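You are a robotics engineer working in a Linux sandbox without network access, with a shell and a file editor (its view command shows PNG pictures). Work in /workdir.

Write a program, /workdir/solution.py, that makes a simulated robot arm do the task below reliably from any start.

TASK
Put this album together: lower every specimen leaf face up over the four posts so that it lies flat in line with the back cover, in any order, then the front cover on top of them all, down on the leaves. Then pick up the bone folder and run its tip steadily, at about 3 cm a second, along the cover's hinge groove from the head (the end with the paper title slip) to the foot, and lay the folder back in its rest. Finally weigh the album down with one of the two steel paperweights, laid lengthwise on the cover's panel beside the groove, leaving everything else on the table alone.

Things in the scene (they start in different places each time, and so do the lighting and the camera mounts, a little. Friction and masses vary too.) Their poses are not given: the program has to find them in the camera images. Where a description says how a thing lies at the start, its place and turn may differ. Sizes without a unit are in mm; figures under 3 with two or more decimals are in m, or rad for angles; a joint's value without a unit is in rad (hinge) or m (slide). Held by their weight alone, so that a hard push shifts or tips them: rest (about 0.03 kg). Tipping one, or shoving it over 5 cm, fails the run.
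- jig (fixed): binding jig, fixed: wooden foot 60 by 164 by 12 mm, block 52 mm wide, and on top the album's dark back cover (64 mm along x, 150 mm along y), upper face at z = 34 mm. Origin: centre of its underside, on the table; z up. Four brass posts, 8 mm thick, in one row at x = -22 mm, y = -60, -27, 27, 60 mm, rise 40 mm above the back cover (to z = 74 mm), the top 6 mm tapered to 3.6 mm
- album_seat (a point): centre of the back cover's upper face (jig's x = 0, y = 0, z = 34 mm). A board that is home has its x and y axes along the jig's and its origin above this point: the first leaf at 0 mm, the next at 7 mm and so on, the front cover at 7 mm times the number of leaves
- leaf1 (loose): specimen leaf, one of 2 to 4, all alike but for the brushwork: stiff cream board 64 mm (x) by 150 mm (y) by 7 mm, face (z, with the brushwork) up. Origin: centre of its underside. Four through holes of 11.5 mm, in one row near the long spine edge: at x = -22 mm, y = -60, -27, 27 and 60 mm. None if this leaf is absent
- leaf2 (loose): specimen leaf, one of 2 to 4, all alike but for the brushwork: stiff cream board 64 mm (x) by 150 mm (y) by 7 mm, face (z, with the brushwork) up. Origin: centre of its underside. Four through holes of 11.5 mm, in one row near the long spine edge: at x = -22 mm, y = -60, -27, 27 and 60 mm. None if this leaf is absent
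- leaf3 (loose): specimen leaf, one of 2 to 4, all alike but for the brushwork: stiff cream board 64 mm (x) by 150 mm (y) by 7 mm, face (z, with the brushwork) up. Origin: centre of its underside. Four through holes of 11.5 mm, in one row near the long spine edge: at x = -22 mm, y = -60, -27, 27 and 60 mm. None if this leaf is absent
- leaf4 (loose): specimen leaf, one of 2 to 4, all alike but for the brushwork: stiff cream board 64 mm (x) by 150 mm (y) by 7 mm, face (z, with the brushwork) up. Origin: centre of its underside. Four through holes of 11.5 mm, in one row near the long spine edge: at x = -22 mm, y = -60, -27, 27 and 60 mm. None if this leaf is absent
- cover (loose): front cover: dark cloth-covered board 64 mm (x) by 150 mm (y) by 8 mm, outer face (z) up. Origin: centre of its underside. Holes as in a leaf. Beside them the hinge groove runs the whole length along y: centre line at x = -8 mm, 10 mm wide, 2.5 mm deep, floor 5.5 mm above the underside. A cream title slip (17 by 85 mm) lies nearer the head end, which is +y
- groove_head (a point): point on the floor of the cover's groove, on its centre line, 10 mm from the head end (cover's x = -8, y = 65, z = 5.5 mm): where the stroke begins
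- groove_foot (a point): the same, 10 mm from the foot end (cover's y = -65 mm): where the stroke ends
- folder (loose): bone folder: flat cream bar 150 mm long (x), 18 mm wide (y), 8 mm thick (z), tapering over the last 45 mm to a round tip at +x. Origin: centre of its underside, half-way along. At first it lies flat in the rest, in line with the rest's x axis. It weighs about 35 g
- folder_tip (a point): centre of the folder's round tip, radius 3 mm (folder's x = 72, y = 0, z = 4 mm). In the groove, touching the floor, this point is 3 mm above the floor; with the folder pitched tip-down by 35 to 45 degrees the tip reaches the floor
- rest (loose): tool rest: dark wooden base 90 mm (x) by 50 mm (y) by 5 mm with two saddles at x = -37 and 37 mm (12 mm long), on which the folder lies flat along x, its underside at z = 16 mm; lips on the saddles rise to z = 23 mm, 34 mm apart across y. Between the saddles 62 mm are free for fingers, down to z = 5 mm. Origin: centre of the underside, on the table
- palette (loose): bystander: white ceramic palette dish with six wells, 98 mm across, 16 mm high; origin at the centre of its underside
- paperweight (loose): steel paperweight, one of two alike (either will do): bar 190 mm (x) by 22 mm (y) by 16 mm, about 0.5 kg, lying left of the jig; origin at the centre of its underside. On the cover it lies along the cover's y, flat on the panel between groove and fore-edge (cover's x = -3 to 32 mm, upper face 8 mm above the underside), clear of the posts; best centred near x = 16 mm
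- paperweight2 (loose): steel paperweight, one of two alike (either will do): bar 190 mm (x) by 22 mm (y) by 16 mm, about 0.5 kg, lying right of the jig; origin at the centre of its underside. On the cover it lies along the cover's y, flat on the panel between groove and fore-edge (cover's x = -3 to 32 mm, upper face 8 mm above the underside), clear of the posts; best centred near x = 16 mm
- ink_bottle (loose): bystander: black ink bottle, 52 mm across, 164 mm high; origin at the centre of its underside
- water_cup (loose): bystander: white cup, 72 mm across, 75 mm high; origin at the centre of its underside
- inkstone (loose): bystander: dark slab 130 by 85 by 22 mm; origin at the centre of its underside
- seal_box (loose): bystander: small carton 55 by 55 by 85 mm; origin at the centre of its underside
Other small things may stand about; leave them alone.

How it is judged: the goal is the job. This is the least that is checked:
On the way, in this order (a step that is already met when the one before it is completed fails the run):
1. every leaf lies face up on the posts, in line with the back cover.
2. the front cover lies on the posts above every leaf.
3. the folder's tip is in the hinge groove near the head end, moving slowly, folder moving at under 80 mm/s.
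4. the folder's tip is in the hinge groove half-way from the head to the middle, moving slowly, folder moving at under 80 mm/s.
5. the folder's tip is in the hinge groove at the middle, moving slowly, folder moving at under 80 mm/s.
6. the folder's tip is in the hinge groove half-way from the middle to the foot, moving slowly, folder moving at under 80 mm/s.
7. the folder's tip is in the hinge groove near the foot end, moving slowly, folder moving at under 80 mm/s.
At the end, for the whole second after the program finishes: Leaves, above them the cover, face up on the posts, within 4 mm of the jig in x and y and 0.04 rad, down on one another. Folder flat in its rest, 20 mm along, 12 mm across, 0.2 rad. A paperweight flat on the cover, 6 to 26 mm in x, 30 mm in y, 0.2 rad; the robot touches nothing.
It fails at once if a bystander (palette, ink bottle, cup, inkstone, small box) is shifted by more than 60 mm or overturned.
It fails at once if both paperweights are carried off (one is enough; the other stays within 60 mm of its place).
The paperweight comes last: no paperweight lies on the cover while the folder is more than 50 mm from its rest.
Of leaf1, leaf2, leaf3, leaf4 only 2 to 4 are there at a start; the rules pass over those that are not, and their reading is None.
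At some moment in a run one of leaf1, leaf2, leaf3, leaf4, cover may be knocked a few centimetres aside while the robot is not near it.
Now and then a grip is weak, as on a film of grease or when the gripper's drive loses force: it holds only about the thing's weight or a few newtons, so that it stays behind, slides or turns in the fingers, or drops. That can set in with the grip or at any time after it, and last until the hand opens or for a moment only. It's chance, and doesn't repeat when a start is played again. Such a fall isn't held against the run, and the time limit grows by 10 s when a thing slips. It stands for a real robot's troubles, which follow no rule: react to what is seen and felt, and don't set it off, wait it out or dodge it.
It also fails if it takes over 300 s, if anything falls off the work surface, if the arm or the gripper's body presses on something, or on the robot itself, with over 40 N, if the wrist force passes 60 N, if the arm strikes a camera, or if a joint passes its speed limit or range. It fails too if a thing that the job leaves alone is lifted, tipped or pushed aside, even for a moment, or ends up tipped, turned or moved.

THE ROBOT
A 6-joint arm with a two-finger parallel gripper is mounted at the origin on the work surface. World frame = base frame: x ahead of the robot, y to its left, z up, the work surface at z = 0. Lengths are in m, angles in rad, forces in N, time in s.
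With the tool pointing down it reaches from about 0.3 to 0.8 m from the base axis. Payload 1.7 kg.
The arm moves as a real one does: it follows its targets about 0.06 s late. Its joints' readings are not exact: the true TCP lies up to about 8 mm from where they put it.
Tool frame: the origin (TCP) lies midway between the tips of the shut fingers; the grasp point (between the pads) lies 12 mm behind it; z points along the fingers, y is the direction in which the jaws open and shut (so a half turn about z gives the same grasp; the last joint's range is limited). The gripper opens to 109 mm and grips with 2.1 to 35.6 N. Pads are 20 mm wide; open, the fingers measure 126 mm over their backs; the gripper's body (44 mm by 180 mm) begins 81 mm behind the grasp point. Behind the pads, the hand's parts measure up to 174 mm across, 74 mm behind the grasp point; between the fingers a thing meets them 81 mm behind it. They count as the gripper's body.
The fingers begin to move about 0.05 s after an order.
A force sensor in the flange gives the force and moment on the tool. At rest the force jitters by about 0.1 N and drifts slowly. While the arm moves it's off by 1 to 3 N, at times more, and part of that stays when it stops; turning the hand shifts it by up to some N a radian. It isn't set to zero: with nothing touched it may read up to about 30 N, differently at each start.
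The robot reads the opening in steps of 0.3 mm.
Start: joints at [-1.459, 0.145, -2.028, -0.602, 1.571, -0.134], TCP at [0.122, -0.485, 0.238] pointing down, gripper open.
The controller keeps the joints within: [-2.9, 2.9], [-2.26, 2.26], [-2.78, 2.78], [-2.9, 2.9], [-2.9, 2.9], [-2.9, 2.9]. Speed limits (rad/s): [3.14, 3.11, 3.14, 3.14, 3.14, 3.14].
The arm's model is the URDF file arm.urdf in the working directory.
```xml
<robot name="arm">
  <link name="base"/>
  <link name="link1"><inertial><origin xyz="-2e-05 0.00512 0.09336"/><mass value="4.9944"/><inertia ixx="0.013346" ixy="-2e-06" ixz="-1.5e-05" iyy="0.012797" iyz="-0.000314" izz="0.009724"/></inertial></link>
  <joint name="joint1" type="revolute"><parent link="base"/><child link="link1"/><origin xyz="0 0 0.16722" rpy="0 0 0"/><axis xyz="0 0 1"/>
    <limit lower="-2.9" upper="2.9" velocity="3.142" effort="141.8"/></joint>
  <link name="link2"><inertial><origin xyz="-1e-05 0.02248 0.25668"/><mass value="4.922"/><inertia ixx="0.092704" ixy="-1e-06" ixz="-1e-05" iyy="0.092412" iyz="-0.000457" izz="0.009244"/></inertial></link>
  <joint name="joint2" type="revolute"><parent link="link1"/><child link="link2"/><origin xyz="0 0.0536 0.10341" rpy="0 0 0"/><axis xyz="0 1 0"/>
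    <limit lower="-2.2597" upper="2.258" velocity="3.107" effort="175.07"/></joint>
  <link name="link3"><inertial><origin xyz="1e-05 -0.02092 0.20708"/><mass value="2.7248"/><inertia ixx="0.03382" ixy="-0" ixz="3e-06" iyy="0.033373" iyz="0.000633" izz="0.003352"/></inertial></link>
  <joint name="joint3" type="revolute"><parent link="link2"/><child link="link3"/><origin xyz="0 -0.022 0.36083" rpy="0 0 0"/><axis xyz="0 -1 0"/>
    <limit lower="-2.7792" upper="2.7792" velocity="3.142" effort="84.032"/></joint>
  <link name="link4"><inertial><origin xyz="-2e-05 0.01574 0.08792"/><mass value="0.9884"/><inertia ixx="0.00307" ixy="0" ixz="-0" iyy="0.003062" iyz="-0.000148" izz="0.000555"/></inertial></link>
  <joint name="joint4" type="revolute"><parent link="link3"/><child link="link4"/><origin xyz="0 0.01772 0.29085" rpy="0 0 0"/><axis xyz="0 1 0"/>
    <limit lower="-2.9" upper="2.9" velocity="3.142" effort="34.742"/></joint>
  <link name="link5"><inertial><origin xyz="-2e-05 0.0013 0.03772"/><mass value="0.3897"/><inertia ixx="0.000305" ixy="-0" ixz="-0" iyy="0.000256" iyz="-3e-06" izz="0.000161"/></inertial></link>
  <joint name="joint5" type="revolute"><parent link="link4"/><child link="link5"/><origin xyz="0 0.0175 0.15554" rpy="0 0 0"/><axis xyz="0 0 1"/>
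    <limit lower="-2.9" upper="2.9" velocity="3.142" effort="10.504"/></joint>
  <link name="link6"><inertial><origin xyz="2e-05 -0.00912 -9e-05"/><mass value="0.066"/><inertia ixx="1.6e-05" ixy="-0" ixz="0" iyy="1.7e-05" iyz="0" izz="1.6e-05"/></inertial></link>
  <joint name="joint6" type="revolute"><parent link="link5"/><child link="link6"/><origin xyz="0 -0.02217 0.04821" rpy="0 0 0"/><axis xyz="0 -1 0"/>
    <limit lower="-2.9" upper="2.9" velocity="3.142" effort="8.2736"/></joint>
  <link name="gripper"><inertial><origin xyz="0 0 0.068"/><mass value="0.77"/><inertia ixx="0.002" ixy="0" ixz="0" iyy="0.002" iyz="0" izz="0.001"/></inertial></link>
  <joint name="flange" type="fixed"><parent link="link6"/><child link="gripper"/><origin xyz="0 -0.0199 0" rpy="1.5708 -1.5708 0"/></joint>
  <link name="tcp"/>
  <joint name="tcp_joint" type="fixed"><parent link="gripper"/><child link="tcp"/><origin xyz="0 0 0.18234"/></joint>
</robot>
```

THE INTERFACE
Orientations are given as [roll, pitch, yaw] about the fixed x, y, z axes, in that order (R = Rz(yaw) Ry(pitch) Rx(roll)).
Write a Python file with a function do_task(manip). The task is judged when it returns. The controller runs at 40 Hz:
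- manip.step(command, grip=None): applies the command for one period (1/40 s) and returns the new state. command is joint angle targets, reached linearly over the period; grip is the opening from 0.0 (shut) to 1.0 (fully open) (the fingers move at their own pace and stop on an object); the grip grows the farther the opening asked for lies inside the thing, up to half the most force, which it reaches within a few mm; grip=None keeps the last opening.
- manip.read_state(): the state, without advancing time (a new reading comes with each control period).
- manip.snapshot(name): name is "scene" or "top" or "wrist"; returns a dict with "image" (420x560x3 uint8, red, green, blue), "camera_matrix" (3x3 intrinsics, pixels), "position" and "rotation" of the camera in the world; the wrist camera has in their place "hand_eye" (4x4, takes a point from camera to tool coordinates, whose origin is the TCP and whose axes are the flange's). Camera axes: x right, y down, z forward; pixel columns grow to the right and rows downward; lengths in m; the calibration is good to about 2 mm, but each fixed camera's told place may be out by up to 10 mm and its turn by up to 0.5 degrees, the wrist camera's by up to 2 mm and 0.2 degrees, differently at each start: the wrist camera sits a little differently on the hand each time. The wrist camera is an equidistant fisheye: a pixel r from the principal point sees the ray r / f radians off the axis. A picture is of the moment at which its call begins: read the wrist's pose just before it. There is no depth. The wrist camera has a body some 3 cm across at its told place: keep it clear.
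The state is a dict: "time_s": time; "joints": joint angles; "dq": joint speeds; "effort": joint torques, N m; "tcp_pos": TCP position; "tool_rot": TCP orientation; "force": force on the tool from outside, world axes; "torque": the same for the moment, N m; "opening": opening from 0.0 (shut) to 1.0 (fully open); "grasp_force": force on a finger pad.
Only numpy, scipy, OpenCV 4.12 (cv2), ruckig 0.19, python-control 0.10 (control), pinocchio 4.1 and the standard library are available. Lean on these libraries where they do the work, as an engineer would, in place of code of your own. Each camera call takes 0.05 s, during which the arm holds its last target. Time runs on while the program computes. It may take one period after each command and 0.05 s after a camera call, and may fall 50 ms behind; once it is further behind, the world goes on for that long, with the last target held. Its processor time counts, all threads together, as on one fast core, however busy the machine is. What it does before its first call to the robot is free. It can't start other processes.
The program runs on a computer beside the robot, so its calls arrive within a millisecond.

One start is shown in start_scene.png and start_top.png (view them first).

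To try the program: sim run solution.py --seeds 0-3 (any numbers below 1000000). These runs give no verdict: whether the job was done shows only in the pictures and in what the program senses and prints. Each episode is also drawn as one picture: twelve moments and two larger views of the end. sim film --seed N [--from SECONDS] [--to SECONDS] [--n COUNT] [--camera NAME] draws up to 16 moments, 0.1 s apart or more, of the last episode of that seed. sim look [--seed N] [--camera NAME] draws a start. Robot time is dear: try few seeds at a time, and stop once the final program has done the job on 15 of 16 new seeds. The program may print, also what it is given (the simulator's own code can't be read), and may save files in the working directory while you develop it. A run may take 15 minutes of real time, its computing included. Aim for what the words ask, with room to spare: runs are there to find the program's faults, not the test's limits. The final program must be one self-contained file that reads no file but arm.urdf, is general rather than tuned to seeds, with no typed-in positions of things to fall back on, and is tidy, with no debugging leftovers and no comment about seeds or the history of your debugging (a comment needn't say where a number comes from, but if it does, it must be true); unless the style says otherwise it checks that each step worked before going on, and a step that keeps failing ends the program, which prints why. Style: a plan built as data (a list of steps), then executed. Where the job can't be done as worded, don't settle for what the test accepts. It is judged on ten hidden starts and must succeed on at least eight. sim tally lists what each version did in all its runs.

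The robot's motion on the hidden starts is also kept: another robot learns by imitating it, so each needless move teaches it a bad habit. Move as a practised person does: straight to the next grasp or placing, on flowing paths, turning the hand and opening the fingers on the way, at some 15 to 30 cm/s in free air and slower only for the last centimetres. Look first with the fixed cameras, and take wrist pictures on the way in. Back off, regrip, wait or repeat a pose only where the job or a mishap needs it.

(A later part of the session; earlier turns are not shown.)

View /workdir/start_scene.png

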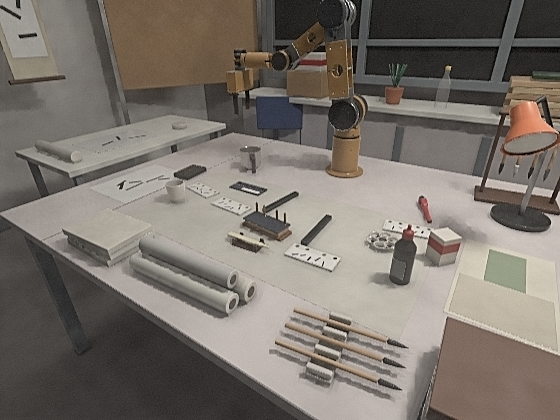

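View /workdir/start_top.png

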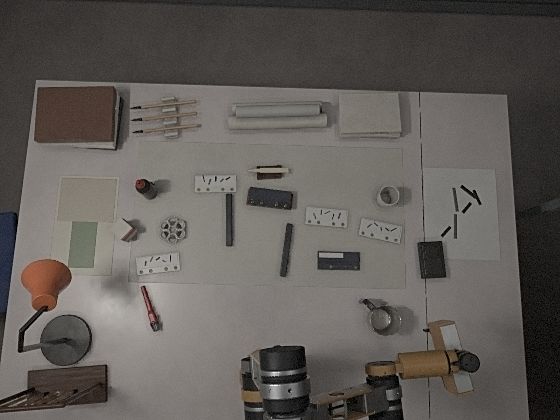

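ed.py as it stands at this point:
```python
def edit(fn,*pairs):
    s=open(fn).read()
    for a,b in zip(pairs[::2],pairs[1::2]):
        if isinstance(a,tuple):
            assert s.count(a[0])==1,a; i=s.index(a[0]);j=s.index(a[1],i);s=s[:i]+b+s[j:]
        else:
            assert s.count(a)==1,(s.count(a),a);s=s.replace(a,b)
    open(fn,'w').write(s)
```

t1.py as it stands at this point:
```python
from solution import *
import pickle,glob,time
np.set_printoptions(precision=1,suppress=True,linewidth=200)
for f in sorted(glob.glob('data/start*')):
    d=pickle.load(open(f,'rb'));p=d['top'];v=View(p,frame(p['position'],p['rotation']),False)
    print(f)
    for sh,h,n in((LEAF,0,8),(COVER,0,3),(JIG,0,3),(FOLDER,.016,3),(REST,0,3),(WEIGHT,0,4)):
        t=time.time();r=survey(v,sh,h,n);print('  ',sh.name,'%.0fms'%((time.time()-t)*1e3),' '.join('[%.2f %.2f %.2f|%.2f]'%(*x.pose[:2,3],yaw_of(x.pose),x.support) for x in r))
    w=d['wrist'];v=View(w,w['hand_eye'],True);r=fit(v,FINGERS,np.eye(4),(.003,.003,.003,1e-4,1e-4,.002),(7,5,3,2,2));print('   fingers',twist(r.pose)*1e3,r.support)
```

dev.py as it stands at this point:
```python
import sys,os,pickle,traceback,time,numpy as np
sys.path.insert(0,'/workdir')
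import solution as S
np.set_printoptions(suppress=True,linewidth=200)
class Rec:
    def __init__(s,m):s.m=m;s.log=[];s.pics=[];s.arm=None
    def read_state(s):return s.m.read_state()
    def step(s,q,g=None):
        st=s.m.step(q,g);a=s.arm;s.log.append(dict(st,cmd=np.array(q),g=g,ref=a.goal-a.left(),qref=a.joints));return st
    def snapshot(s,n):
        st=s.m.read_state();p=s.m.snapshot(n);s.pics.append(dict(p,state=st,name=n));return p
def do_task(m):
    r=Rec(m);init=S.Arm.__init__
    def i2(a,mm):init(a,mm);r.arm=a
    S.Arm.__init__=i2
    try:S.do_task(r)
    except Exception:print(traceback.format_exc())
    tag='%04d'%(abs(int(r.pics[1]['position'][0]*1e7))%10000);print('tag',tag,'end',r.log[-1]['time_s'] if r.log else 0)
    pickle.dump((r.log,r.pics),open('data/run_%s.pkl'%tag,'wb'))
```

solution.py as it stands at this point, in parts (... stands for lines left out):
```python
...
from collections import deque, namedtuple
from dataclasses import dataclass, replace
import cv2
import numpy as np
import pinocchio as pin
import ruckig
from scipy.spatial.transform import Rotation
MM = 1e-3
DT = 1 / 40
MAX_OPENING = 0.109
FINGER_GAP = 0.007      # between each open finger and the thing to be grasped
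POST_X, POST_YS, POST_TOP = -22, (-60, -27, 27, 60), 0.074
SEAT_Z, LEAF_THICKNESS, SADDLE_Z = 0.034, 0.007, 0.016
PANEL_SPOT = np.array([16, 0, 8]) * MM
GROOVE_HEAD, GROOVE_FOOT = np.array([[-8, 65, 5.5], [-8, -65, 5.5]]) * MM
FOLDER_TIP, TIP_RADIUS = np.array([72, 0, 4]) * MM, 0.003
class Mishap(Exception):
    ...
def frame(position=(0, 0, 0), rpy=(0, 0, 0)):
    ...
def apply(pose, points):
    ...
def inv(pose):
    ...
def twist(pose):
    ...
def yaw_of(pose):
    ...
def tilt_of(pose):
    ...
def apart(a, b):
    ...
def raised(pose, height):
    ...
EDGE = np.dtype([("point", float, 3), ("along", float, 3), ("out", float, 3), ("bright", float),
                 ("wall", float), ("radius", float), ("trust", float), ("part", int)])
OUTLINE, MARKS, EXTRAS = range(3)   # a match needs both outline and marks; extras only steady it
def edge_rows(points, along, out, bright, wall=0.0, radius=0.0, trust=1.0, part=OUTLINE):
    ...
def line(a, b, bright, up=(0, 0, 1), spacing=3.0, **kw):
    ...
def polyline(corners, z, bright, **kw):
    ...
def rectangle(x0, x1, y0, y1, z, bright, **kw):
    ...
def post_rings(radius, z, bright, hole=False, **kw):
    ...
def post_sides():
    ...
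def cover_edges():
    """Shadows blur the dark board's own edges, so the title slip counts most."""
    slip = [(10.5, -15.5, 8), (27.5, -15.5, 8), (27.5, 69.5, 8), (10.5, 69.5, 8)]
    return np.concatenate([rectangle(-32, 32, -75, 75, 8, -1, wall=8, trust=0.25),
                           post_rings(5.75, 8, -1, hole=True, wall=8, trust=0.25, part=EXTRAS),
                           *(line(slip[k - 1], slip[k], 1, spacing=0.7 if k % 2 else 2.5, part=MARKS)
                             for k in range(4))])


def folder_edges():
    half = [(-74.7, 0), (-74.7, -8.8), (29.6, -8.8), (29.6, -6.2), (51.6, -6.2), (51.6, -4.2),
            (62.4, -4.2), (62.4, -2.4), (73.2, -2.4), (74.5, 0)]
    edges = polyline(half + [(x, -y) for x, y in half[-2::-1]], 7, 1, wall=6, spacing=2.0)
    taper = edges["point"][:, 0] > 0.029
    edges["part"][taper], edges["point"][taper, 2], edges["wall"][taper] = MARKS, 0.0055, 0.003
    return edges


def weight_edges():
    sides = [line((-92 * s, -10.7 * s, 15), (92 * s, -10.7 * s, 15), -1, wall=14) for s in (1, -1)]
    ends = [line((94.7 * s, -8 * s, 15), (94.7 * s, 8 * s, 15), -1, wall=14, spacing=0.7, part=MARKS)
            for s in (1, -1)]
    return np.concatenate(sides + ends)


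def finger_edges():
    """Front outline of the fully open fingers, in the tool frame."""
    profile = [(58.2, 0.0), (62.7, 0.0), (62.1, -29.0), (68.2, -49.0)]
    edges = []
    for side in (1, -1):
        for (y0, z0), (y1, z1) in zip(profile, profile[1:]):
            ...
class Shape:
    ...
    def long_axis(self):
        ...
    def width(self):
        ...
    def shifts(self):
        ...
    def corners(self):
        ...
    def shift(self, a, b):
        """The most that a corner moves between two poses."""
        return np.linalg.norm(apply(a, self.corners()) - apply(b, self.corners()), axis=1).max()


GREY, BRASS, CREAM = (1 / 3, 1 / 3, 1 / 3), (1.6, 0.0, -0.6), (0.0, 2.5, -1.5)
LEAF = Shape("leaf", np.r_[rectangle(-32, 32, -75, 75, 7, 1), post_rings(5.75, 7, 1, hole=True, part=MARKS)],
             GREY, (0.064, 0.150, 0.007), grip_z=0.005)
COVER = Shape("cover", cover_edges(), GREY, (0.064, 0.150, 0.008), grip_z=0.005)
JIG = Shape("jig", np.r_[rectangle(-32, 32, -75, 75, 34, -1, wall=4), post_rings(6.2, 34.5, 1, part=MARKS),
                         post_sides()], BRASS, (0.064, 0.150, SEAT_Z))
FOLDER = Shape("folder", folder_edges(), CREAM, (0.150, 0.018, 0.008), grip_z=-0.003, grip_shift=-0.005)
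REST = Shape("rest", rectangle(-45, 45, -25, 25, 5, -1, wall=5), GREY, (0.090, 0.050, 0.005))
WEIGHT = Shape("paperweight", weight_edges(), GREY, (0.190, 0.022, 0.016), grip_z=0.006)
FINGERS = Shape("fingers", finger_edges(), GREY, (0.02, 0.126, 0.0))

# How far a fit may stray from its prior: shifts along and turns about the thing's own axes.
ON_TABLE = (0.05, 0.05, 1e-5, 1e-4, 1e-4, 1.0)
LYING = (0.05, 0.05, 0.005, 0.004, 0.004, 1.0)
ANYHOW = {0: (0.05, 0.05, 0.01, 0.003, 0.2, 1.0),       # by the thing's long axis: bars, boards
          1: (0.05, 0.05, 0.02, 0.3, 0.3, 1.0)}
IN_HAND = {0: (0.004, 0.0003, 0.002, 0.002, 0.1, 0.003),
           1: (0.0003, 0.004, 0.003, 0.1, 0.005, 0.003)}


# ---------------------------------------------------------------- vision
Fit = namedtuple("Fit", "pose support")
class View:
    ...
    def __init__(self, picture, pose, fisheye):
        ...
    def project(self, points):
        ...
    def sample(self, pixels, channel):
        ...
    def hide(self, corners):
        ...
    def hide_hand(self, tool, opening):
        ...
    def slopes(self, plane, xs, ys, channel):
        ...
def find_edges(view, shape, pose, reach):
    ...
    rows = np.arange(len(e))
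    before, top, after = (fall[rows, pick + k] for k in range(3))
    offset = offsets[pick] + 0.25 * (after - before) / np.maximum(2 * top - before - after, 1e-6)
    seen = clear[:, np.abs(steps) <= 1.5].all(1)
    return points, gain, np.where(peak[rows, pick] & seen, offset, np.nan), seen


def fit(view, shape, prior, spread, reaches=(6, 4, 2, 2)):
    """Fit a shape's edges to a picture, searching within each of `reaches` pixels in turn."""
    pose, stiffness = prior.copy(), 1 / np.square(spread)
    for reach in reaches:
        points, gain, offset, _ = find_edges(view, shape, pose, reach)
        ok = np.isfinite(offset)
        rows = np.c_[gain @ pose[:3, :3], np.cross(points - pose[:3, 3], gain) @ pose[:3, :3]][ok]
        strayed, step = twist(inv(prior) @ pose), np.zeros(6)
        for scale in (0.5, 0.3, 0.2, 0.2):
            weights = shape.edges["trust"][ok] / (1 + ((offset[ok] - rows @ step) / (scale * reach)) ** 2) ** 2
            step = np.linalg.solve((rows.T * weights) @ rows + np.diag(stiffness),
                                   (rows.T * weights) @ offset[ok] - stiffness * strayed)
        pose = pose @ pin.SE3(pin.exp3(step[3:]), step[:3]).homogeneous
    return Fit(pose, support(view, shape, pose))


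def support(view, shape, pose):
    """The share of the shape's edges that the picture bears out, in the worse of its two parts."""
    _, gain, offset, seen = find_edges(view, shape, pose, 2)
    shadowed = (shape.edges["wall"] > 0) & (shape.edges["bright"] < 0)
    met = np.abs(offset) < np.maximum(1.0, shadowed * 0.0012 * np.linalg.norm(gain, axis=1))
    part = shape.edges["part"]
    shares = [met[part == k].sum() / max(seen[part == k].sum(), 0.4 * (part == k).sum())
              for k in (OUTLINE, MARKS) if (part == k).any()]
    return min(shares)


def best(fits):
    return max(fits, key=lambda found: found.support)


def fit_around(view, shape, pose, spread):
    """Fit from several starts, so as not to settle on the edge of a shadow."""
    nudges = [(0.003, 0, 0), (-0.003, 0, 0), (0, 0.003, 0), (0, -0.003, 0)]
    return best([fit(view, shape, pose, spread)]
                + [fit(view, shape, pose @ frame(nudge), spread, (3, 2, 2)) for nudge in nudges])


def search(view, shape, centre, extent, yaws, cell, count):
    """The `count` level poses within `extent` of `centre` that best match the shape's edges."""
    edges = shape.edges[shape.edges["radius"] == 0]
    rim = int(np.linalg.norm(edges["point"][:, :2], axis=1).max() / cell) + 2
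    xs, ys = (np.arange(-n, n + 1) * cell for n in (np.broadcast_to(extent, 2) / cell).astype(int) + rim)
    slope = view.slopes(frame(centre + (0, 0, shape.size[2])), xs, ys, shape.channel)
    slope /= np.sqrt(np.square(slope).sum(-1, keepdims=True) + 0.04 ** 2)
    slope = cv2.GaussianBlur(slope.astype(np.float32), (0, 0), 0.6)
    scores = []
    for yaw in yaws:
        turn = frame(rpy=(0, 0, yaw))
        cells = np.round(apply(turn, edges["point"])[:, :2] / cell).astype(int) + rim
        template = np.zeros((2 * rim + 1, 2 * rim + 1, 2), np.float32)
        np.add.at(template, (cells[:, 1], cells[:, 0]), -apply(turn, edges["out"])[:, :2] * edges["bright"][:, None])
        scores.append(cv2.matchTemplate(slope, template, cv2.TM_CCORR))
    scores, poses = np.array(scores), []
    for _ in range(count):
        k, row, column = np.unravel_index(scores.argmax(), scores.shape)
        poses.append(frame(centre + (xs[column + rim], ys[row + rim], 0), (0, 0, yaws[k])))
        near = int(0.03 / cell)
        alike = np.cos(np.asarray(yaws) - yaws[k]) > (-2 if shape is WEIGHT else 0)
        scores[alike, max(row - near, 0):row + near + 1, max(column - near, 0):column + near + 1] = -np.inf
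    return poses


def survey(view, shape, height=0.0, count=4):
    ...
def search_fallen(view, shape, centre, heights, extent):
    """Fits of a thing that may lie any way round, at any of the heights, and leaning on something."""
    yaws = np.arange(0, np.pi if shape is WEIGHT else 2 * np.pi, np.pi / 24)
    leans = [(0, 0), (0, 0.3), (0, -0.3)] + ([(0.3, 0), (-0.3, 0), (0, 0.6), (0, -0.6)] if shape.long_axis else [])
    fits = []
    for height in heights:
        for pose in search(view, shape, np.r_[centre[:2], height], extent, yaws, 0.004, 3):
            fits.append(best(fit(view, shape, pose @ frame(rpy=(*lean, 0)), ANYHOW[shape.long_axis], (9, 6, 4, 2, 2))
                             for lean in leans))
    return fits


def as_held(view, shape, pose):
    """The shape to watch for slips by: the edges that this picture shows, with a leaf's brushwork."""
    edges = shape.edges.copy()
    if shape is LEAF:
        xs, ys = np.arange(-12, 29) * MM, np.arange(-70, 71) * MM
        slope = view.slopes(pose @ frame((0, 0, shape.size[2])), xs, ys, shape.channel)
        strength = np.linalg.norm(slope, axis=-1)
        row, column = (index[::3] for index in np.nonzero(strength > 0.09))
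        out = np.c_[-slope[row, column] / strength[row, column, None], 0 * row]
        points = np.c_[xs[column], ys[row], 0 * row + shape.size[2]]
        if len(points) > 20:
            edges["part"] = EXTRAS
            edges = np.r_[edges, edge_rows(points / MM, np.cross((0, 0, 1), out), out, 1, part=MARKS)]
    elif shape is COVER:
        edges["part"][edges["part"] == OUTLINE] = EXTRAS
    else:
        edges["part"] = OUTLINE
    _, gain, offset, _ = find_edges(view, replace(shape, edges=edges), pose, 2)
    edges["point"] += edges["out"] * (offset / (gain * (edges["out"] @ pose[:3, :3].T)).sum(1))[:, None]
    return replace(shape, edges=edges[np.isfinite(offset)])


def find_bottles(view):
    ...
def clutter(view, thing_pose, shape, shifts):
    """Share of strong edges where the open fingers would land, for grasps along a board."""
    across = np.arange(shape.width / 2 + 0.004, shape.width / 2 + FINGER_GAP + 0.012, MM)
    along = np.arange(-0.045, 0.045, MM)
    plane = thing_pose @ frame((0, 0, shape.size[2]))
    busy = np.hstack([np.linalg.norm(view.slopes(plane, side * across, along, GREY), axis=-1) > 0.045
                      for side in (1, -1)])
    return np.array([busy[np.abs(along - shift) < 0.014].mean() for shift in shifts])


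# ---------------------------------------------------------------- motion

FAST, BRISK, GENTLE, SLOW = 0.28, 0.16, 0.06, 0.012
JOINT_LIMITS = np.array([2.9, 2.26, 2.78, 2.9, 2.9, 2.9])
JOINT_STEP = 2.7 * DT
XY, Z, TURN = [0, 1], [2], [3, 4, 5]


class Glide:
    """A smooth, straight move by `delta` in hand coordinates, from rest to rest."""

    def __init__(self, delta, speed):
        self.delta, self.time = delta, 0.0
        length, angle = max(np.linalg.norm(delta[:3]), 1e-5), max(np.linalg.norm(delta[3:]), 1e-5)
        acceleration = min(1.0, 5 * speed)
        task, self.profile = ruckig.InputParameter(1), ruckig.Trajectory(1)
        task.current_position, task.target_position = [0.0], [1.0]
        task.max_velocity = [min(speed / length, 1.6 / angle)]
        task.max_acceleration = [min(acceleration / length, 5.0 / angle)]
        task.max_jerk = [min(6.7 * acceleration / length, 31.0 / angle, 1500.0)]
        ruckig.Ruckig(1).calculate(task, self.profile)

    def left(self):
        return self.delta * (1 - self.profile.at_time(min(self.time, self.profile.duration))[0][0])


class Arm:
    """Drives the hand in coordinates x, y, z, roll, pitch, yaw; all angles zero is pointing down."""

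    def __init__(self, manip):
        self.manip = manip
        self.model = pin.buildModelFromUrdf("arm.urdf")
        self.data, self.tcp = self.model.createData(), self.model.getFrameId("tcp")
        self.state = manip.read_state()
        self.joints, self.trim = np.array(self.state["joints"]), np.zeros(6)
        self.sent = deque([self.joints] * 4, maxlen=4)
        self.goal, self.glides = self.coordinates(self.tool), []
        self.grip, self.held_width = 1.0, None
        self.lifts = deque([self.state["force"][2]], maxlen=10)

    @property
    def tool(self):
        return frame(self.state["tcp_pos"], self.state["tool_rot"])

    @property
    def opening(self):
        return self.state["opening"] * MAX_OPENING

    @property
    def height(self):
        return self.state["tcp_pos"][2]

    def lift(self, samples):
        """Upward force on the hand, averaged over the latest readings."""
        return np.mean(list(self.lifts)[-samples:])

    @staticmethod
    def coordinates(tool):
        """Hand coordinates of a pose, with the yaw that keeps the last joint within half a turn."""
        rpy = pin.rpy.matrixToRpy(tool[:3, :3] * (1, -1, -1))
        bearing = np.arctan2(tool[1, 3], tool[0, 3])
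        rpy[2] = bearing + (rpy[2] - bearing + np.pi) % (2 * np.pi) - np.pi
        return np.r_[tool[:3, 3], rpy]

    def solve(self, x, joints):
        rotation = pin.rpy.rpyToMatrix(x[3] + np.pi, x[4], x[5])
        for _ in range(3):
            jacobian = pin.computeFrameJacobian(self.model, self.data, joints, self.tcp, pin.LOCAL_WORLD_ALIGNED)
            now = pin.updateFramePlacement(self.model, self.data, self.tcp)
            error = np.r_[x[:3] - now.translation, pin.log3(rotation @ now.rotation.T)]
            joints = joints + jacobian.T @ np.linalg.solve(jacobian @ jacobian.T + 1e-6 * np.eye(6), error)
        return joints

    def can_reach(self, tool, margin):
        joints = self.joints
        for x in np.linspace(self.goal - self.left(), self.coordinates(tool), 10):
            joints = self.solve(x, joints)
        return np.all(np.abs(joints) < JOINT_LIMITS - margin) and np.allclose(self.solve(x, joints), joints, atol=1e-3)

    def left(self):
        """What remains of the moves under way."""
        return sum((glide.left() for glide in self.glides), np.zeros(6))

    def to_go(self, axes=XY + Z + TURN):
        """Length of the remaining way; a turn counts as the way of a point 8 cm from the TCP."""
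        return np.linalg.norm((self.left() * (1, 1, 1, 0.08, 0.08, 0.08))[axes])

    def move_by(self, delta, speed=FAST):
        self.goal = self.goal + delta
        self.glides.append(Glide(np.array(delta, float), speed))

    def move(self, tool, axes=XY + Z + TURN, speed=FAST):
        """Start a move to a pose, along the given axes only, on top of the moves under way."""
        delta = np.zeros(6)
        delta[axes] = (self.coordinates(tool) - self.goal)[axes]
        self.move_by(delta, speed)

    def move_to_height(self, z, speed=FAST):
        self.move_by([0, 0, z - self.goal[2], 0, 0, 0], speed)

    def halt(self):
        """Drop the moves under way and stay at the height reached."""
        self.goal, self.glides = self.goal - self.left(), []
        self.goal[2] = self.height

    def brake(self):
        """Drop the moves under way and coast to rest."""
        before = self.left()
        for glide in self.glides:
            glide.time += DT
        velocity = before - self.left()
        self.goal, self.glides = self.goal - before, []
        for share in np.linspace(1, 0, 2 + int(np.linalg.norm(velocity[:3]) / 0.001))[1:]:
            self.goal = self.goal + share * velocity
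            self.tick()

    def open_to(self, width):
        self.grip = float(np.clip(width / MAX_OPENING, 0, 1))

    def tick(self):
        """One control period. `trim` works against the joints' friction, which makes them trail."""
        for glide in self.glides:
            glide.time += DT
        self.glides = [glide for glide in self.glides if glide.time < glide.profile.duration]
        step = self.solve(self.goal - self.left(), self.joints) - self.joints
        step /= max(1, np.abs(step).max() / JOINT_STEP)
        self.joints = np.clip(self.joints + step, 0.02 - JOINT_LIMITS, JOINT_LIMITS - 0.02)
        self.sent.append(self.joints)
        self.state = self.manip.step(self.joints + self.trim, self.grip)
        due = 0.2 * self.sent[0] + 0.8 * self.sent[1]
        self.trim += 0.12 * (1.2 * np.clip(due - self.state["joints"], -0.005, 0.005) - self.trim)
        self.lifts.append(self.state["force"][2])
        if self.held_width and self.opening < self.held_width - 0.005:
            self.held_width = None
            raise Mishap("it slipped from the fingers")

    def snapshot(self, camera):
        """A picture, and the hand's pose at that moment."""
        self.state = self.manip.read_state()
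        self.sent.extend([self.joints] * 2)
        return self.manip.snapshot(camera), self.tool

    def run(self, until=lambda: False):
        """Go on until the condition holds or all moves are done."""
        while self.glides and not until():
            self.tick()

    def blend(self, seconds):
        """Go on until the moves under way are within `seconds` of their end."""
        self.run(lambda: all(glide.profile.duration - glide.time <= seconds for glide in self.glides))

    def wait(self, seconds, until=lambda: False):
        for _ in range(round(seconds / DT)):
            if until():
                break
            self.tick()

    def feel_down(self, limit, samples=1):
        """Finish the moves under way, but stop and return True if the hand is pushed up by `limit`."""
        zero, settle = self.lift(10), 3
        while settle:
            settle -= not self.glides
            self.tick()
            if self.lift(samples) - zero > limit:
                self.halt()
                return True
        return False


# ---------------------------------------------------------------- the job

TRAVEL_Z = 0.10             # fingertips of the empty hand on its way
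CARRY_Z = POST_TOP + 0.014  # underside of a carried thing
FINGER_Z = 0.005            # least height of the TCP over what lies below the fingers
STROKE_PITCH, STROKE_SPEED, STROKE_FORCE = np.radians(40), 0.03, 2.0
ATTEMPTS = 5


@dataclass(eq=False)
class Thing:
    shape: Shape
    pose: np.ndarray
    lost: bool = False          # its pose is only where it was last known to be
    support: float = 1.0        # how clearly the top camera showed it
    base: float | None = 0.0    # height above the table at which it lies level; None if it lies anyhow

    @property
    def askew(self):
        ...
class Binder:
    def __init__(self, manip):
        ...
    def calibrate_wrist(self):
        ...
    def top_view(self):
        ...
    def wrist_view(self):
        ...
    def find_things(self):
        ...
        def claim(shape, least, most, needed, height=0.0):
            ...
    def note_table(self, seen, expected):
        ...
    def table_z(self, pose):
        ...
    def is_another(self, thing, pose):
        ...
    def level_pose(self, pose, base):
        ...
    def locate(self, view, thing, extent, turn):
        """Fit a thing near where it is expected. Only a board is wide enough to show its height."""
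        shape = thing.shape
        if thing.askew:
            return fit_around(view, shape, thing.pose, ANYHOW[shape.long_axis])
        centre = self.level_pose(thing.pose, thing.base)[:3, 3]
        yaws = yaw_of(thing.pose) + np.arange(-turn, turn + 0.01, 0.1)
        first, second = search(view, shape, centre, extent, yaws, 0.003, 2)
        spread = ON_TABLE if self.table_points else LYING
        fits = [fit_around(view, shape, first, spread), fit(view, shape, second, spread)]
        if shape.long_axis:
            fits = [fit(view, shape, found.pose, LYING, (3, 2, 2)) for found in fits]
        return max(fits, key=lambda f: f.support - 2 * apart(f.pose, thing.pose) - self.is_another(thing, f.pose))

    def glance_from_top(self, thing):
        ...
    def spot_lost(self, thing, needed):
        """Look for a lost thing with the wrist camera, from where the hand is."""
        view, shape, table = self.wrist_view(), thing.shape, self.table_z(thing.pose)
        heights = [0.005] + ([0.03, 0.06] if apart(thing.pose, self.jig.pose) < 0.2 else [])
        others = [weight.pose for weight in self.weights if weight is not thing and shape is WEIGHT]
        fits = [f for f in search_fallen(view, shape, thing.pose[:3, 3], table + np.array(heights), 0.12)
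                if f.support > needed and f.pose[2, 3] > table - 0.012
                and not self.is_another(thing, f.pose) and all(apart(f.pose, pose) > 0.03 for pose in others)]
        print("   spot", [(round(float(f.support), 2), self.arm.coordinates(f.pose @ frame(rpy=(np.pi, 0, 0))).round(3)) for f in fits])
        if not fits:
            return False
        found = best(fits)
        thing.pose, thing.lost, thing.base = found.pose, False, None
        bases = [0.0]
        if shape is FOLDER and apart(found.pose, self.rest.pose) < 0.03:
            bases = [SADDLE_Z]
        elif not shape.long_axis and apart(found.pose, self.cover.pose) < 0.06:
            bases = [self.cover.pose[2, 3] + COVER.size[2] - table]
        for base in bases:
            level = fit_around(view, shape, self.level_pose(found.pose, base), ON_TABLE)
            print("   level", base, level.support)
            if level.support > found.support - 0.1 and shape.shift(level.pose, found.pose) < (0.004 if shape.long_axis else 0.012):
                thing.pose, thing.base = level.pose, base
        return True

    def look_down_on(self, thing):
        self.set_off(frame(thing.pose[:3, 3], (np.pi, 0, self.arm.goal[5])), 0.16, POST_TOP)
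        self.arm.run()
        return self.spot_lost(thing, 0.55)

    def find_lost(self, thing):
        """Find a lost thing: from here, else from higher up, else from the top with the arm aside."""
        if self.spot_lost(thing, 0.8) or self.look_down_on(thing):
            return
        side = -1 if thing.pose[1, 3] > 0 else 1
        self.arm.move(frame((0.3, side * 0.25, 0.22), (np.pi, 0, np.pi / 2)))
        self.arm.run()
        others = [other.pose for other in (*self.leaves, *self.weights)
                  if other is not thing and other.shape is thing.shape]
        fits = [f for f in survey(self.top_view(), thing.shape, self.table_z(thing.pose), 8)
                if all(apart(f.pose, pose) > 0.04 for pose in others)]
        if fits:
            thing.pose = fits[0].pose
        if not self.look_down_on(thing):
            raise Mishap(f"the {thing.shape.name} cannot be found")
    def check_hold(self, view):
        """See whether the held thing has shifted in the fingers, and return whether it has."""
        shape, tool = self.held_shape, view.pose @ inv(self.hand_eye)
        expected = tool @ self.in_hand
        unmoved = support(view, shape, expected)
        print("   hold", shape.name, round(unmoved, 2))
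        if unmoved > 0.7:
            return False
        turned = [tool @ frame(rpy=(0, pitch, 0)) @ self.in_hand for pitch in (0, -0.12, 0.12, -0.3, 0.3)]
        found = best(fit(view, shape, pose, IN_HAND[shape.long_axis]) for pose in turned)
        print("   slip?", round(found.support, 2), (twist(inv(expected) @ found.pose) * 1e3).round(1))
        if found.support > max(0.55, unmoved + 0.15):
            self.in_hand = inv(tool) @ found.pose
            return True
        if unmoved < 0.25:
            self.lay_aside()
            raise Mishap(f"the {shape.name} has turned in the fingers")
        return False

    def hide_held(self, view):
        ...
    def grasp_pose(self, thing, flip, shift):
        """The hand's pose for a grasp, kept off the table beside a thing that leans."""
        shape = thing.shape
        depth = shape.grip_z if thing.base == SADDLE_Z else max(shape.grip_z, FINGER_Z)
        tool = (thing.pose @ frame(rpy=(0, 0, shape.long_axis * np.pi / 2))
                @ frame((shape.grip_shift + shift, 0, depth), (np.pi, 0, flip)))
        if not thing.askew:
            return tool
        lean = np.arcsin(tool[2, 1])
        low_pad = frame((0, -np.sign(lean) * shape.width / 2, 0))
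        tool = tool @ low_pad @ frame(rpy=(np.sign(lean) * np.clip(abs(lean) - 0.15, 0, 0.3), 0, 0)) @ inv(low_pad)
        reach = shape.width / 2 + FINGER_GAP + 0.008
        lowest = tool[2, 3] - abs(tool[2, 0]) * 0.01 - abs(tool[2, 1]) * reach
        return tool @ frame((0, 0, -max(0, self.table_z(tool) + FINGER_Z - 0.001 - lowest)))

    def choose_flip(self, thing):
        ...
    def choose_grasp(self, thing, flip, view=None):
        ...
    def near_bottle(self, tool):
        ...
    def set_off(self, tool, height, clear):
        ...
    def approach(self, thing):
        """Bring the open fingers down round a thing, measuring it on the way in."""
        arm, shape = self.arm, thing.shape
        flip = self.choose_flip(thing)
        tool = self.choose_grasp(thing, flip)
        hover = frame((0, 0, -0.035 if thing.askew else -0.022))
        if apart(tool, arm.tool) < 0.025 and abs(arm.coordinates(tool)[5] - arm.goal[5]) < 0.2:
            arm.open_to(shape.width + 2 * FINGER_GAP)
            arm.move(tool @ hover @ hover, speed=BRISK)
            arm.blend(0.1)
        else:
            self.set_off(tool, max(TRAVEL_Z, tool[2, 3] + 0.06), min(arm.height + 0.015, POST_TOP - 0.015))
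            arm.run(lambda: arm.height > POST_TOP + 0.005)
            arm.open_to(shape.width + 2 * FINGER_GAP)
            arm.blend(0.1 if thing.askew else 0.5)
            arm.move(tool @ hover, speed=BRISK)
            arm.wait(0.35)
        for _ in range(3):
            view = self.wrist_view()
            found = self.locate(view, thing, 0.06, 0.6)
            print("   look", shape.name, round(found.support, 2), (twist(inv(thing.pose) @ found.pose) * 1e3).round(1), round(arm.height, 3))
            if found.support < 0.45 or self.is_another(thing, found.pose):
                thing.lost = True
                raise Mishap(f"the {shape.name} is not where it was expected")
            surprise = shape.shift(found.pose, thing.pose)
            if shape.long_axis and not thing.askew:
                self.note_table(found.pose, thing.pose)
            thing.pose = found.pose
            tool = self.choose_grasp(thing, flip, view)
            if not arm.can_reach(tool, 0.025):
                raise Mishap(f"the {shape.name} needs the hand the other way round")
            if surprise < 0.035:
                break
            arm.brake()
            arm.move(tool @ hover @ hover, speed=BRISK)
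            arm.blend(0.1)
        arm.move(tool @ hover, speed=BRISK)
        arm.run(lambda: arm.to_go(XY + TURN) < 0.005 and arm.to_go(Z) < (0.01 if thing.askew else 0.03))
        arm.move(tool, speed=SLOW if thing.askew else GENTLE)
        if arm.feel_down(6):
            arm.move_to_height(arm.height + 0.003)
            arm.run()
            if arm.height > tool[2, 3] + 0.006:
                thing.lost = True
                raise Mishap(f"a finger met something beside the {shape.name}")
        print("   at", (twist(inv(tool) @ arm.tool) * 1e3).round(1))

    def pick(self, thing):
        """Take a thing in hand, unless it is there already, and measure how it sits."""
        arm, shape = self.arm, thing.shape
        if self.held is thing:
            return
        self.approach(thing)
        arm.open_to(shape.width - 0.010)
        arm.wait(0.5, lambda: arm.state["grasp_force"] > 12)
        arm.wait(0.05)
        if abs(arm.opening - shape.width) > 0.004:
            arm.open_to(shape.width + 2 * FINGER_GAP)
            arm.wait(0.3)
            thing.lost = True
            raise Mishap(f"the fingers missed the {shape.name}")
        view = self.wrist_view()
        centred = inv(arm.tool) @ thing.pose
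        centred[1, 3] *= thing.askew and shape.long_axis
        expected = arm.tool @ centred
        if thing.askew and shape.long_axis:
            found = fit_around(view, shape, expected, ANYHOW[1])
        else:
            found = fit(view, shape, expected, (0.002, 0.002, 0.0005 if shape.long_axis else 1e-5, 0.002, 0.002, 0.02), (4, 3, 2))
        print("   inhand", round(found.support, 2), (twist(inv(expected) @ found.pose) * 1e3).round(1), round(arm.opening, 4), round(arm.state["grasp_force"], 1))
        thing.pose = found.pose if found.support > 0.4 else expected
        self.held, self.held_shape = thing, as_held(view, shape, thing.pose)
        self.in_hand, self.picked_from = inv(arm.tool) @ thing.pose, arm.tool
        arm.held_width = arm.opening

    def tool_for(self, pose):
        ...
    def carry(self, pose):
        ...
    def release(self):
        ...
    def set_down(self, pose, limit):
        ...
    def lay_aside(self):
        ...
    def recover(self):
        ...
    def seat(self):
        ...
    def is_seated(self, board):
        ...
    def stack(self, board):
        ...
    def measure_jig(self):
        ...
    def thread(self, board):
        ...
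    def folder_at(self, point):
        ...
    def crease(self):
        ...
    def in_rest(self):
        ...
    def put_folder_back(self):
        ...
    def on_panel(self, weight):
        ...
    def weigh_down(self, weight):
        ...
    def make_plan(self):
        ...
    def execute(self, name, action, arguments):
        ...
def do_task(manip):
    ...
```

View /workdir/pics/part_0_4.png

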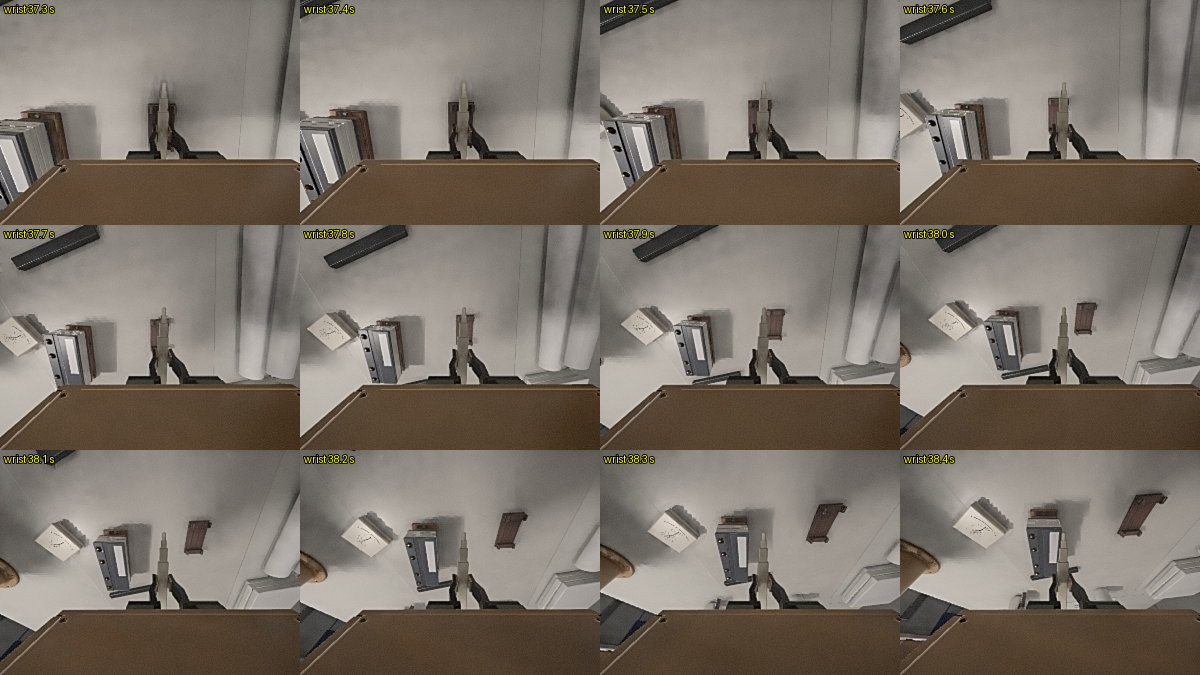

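```bash
cd /workdir; python3 - <<'E'
from ed import edit
edit('solution.py',
'[(10.5, -15.5, 8), (27.5, -15.5, 8), (27.5, 69.5, 8), (10.5, 69.5, 8)]','[(10.4, -15.85, 8), (27.7, -15.85, 8), (27.7, 69.9, 8), (10.4, 69.9, 8)]',
('def folder_edges','def weight_edges'),'''def folder_edges():
    """The bar narrows in steps; the shoulders and ends tell best where it is along its length."""
    edges = [line((-74.7, 8, 7), (-74.7, -8, 7), 1, wall=6, spacing=1.0, part=EXTRAS),
             line((74.4, -1, 4.5), (74.4, 1, 4.5), 1, spacing=0.25, part=EXTRAS)]
    steps = [(-74.7, 29.6, 8.8, 6.2), (29.6, 51.6, 6.2, 4.2), (51.6, 62.4, 4.2, 2.4), (62.4, 73, 2.4, None)]
    for x0, x1, y, narrower in steps:
        z, wall, part = (7, 6, OUTLINE) if x0 < 0 else (5.5, 3, MARKS)
        for side in (1, -1):
            ends = [(x0 + 1, -y * side, z), (x1 - 1, -y * side, z)][::side]
            edges.append(line(*ends, 1, wall=wall, spacing=2.0, trust=0.5, part=part))
            if narrower:
                ends = [(x1, (0.8 - y) * side, z), (x1, (-0.7 - narrower) * side, z)][::side]
                edges.append(line(*ends, 1, wall=wall, spacing=0.2, part=EXTRAS))
    return np.concatenate(edges)


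''',
('def fit(view','def support'),'''def fit(view, shape, prior, spread, reaches=(6, 4, 2, 2), more_views=()):
    """Fit a shape's edges to a picture, or several, searching within each of `reaches` pixels in turn."""
    pose, stiffness, views = prior.copy(), 1 / np.square(spread), [view, *more_views]
    trust = np.tile(shape.edges["trust"], len(views))
    for reach in reaches:
        points, gain, offset, _ = map(np.concatenate, zip(*(find_edges(v, shape, pose, reach) for v in views)))
        ok = np.isfinite(offset)
        rows = np.c_[gain @ pose[:3, :3], np.cross(points - pose[:3, 3], gain) @ pose[:3, :3]][ok]
        strayed, step = twist(inv(prior) @ pose), np.zeros(6)
        for scale in (0.5, 0.3, 0.2, 0.2):
            weights = trust[ok] / (1 + ((offset[ok] - rows @ step) / (scale * reach)) ** 2) ** 2
            step = np.linalg.solve((rows.T * weights) @ rows + np.diag(stiffness),
                                   (rows.T * weights) @ offset[ok] - stiffness * strayed)
        pose = pose @ pin.SE3(pin.exp3(step[3:]), step[:3]).homogeneous
    return Fit(pose, np.mean([support(v, shape, pose) for v in views]))


''',
'    return min(shares)\n','    return min(shares, default=0.0)\n',
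('def fit_around','def search('),'''def fit_around(view, shape, pose, spread, more_views=()):
    """Fit from several starts, so as not to settle on the edge of a shadow."""
    nudges = [nudge for s in (1, -1) for nudge in (frame((s * 0.003, 0, 0)), frame((0, s * 0.003, 0)),
                                                   frame(rpy=(0, 0, s * 0.04)))]
    return best([fit(view, shape, pose, spread, more_views=more_views)]
                + [fit(view, shape, pose @ nudge, spread, (3, 2, 2), more_views) for nudge in nudges])


def fit_leaning(view, shape, pose, more_views=()):
    """Fit a thing that may lean on something, starting from a range of slopes."""
    leans = [(0, 0), (0, 0.3), (0, -0.3), (0, 0.6), (0, -0.6)]
    leans += [(0.3, 0), (-0.3, 0)] if shape.long_axis else [(0, 0.15), (0, -0.15)]
    level = frame(pose[:3, 3], (0, 0, yaw_of(pose)))
    starts = [pose] + [level @ frame(rpy=(*lean, 0)) for lean in leans[1:]]
    return best(fit(view, shape, start, ANYHOW[shape.long_axis], (9, 6, 4, 2, 2), more_views) for start in starts)


''',
'''    leans = [(0, 0), (0, 0.3), (0, -0.3), (0, 0.6), (0, -0.6)]''','''    leans = [(0, 0.3), (0, -0.3), (0, 0.6), (0, -0.6)]''','in leans[1:]]','in leans]',
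('    leans = [(0, 0), (0, 0.3), (0, -0.3)] + ','def as_held'),'''    return [fit_leaning(view, shape, pose) for height in heights
            for pose in search(view, shape, np.r_[centre[:2], height], extent, yaws, 0.004, 3)]


''',
'''    else:
        edges["part"] = OUTLINE
''','''    else:
        edges["part"] = np.where(np.abs(edges["out"][:, 0]) > 0.7, MARKS, EXTRAS)
''',
'GREY, (0.064, 0.150, 0.007), grip_z=0.005','GREY, (0.064, 0.150, 0.007), grip_z=0.0039',
'(0.064, 0.150, 0.008), grip_z=0.005','(0.064, 0.150, 0.008), grip_z=0.0044',
'''        depth = shape.grip_z if thing.base == SADDLE_Z else max(shape.grip_z, FINGER_Z)
''','''        depth = FINGER_Z if shape is FOLDER and thing.base != SADDLE_Z else shape.grip_z
''',
'FINGER_Z = 0.005 ','FINGER_Z = 0.0045',
'self.table_z(tool) + FINGER_Z - 0.001 - lowest','self.table_z(tool) + FINGER_Z - lowest',
'''if it lies anyhow
''','''if it lies anyhow
    views: tuple = ()           # pictures of it lying anyhow
''',
'return fit_around(view, shape, thing.pose, ANYHOW[shape.long_axis])','return fit(view, shape, thing.pose, ANYHOW[shape.long_axis], (4, 3, 2), thing.views)',
'''        fits = [fit_around(view, shape, first, spread), fit(view, shape, second, spread)]
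''','''        fits = [fit_around(view, shape, first, spread), fit(view, shape, second, spread),
                fit(view, shape, self.level_pose(thing.pose, thing.base), spread)]
''',
('''        found = best(fits)
        thing.pose, thing.lost''','    def look_down_on'),'''        found = best(fits)
        if not self.lies_level(view, thing, found):
            aside = found.pose[:3, 3] + 0.04 * found.pose[:3, 1 - shape.long_axis]
            self.set_off(frame(aside, (np.pi, 0, self.arm.goal[5])), max(found.pose[2, 3] + 0.08, 0.11), POST_TOP)
            self.arm.run()
            second = self.wrist_view()
            found = fit_leaning(second, shape, found.pose, [view])
            print("   askew", round(found.support, 2), self.arm.coordinates(found.pose @ frame(rpy=(np.pi, 0, 0))).round(3))
            if found.support < 0.5:
                return False
            if not self.lies_level(second, thing, found):
                thing.pose, thing.base, thing.views = found.pose, None, (view, second)
        thing.lost = False
        return True

    def lies_level(self, view, thing, found):
        """Whether a level pose on the table, rest or cover explains the picture as well; if so, adopt it."""
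        shape, bases = thing.shape, [0.0]
        if shape is FOLDER and apart(found.pose, self.rest.pose) < 0.03:
            bases.append(SADDLE_Z)
        if not shape.long_axis and apart(found.pose, self.cover.pose) < 0.06:
            bases.append(self.cover.pose[2, 3] + COVER.size[2] - self.table_z(found.pose))
        for base in bases[::-1]:
            eye, pose = view.pose[:3, 3], self.level_pose(found.pose, base)
            pose[:3, 3] = eye + (found.pose[:3, 3] - eye) * (pose[2, 3] - eye[2]) / (found.pose[2, 3] - eye[2])
            level = fit_around(view, shape, pose, ON_TABLE)
            print("   level", base, level.support)
            close = not shape.long_axis or shape.shift(level.pose, found.pose) < 0.004
            if close and level.support > found.support - 0.08:
                thing.pose, thing.base = level.pose, base
                return True
        return False

''',
'''        if found.support > max(0.55, unmoved + 0.15):''','''        if found.support > max(0.6, unmoved + 0.25):''',
'if unmoved < 0.25:','if max(unmoved, found.support) < 0.3:',
'hover = frame((0, 0, -0.035 if thing.askew else -0.022))','hover = frame((0, 0, -0.022))',
'''        arm.move(tool, speed=SLOW if thing.askew else GENTLE)
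''','''        arm.move(tool, speed=SLOW if thing.askew else GENTLE)
        if shape.long_axis and not thing.askew:
            arm.run(lambda: arm.to_go(Z) < 0.014)
            found = fit(self.wrist_view(), shape, thing.pose, CLOSE_UP, (3, 2, 2))
            print("   look2", round(found.support, 2), (twist(inv(thing.pose) @ found.pose) * 1e3).round(1))
            if found.support > 0.5:
                tool = raised(tool, np.clip(found.pose[2, 3] - thing.pose[2, 3], -0.0015, 0.002))
                thing.pose = found.pose
                arm.move(tool, Z, GENTLE)
''',
'ANYHOW = {','CLOSE_UP = (0.002, 0.002, 0.001, 0.002, 0.002, 0.02)\nANYHOW = {',
'''(0.002, 0.002, 0.0005 if shape.long_axis else 1e-5, 0.002, 0.002, 0.02), (4, 3, 2))''','''CLOSE_UP if shape.long_axis else ON_TABLE, (4, 3, 2))''',
)
s=open('dev.py').read()
s=s.replace('''        st=s.m.step(q,g);a=s.arm;''','''        a=s.arm;fake=False
        if a.held_width and s.b.held is not s.cur:s.cur=s.b.held;s.t0=a.state['time_s'];s.n+=1
        if not s.b or not s.b.held:s.cur=None
        if a.held_width and s.n in s.drops and s.n not in s.done and not s.opening and s.drops[s.n](s,a):s.opening=1;s.done.add(s.n);print('   >>> injected drop',s.b.held.shape.name,a.tool[:3,3].round(3))
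        if s.opening:
            g=(a.held_width+.012)/.109;s.opening+=1;fake=s.opening>7
            if fake:s.opening=0
        st=s.m.step(q,g)
        if fake:st=dict(st,opening=0.)
        ''').replace("s.arm=None","s.arm=None;s.b=s.cur=None;s.n=0;s.opening=0;s.done=set();s.drops=DROPS")
s=s.replace("class Rec","DROPS={}\nclass Rec").replace("    try:S.do","    mp=S.Binder.make_plan\n    def m2(b):r.b=b;return mp(b)\n    S.Binder.make_plan=m2\n    try:S.do")
open('dev.py','w').write(s)
E
cat > t6.py <<'E'
import solution as S,dbg,cv2,numpy as np,glob
from solution import *
np.set_printoptions(precision=1,suppress=True,linewidth=200)
for tag in ('1944','7413','6772','2415','6176','7715'):
    log,pics,view=dbg.load(S,tag);held=None
    for i,p in enumerate(pics):
        s=p['state']
        if p['name']!='wrist' or not .15<s['opening']<.17:held=None;continue
        v=view(i)
        if held is None:
            T=v.tool@frame((.005,0,-.003),(np.pi,0,0));r=fit(v,FOLDER,T,ON_TABLE,(4,3,2));held=as_held(v,FOLDER,r.pose);ih=inv(v.tool)@r.pose;print(tag,r.support,(held.edges['part']==MARKS).sum());continue
        e=v.tool@ih;f=best(fit(v,held,v.tool@frame(rpy=(0,k,0))@ih,IN_HAND[0]) for k in (0,-.12,.12,-.3,.3))
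        print('    %.2f %.2f'%(support(v,held,e),f.support),twist(inv(e)@f.pose)*1e3)
log,pics,view=dbg.load(S,'2415');v=view(27);c=np.array(pics[28]['state']['tcp_pos'])-[0,0,.006];y=pics[28]['state']['tool_rot'][2]
for d in (0,.03,.06):
    p=search(v,WEIGHT,c,.06,y+d+np.arange(-.6,.61,.1),.003,1)[0];r=fit_around(v,WEIGHT,p,ON_TABLE);print(yaw_of(p)-y,yaw_of(r.pose)-y,r.support)
E
python3 t6.py; OPENBLAS_NUM_THREADS=1 python3 t1.py | grep -E "cover|folder"
```

```text
1944 0.5833333333333334 11
    0.82 0.82 [  0.2   0.1   0.1  -0.3 -27.6   0.8]
    0.00 0.55 [-2.6  0.  -0.2  0.3 73.1 -0.2]
    0.82 0.73 [ -0.4   0.2  -1.7  -0.  -19.4  -0.1]
7413 0.7107843137254901 17
    0.88 0.88 [  0.4   0.1   0.2  -0.  -23.4   0.3]
    0.76 0.76 [  0.4   0.1  -0.6  -0.  -43.2  -0.2]
    1.00 1.00 [  0.1   0.1  -0.6  -0.  -13.1  -0.1]
6772 0.9313725490196078 23
    0.83 0.83 [  0.4   0.2  -0.1   0.5 -49.2   0.5]
    0.35 0.70 [   0.6    0.     0.8    0.6 -110.8    0.1]
    0.96 1.00 [-0.2  0.  -0.2 -0.6 39.1 -0.1]
2415 0.7352941176470588 26
    0.62 0.81 [-0.6  0.  -1.3 -0.   8.6 -0.2]
    0.58 0.62 [  0.2   0.   -0.    0.  -50.1  -0.1]
    0.85 0.85 [-0.   0.   0.2 -0.  14.5  0.1]
6176 0.5555555555555556 20
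    0.45 0.60 [ -0.2   0.2  -0.1  -0.  -80.6   0.6]
    0.50 0.55 [  -0.6    0.1    0.5   -0.  -226.9    0.4]
    0.70 0.75 [-0.   0.  -0.8 -0.  -6.9 -0.2]
7715 0.7352941176470588 21
7715 0.6127450980392156 18
    0.94 0.94 [-0.4 -0.   0.2  0.  34.9  0.1]
    0.56 0.67 [  0.1   0.    0.2  -0.  -31.4  -0.2]
    1.00 1.00 [  0.1   0.1   0.1  -0.  -11.7  -0.1]
-1.1102230246251565e-16 -0.03532039149525504 0.6311475409836066
-0.07000000000000009 -0.0835944917010252 0.5869565217391305
-0.04000000000000006 -0.031108308500546605 0.6147540983606558
   cover 165ms [0.46 0.37 0.06|0.94] [0.50 0.08 -3.11|0.26] [0.48 0.08 -0.30|0.10]
   folder 161ms [0.65 0.16 1.64|0.99] [0.65 0.16 -1.57|0.50] [0.66 0.11 -1.50|0.00]
   cover 166ms [0.40 -0.37 -0.30|0.90] [0.39 -0.40 -0.29|0.39] [0.56 -0.02 0.26|0.12]
   folder 165ms [0.68 -0.10 1.53|1.00] [0.68 -0.10 -1.56|0.50] [0.67 -0.15 -1.61|0.19]
   cover 168ms [0.43 0.36 0.20|0.84] [0.44 0.32 0.20|0.39] [0.44 -0.05 -0.26|0.14]
   folder 160ms [0.66 -0.03 1.39|0.89] [0.65 -0.05 -1.75|0.75] [0.65 -0.08 -1.76|0.17]
   cover 162ms [0.46 -0.41 -0.34|0.89] [0.47 -0.38 -0.35|0.48] [0.52 -0.09 0.05|0.33]
   folder 162ms [0.71 -0.12 1.38|1.00] [0.70 -0.14 -1.73|0.69] [0.48 -0.37 1.19|0.19]
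   cover 170ms [0.52 0.37 0.29|0.82] [0.51 0.39 0.28|0.63] [0.43 -0.08 -0.21|0.33]
   folder 161ms [0.56 0.06 1.29|1.00] [0.56 0.05 -1.88|0.69] [0.57 0.10 1.29|0.36]
   cover 164ms [0.40 0.42 -0.15|1.00] [0.40 0.45 -0.15|0.42] [0.54 -0.05 2.86|0.13]
   folder 157ms [0.52 -0.04 1.29|1.00] [0.52 -0.04 -1.90|0.44] [0.51 -0.08 -1.86|0.06]
   cover 163ms [0.41 0.39 -0.10|0.85] [0.66 -0.12 -0.06|0.16] [0.48 0.05 -0.06|0.15]
   folder 156ms [0.68 -0.11 1.53|1.00] [0.68 -0.12 -1.57|0.44] [0.68 -0.15 -1.62|0.17]
   cover 160ms [0.37 0.35 -0.10|0.92] [0.37 0.38 -0.08|0.40] [0.54 0.13 0.12|0.13]
   folder 160ms [0.56 0.13 1.73|0.94] [0.56 0.12 -1.41|0.72] [0.56 0.09 -1.41|0.03]
```

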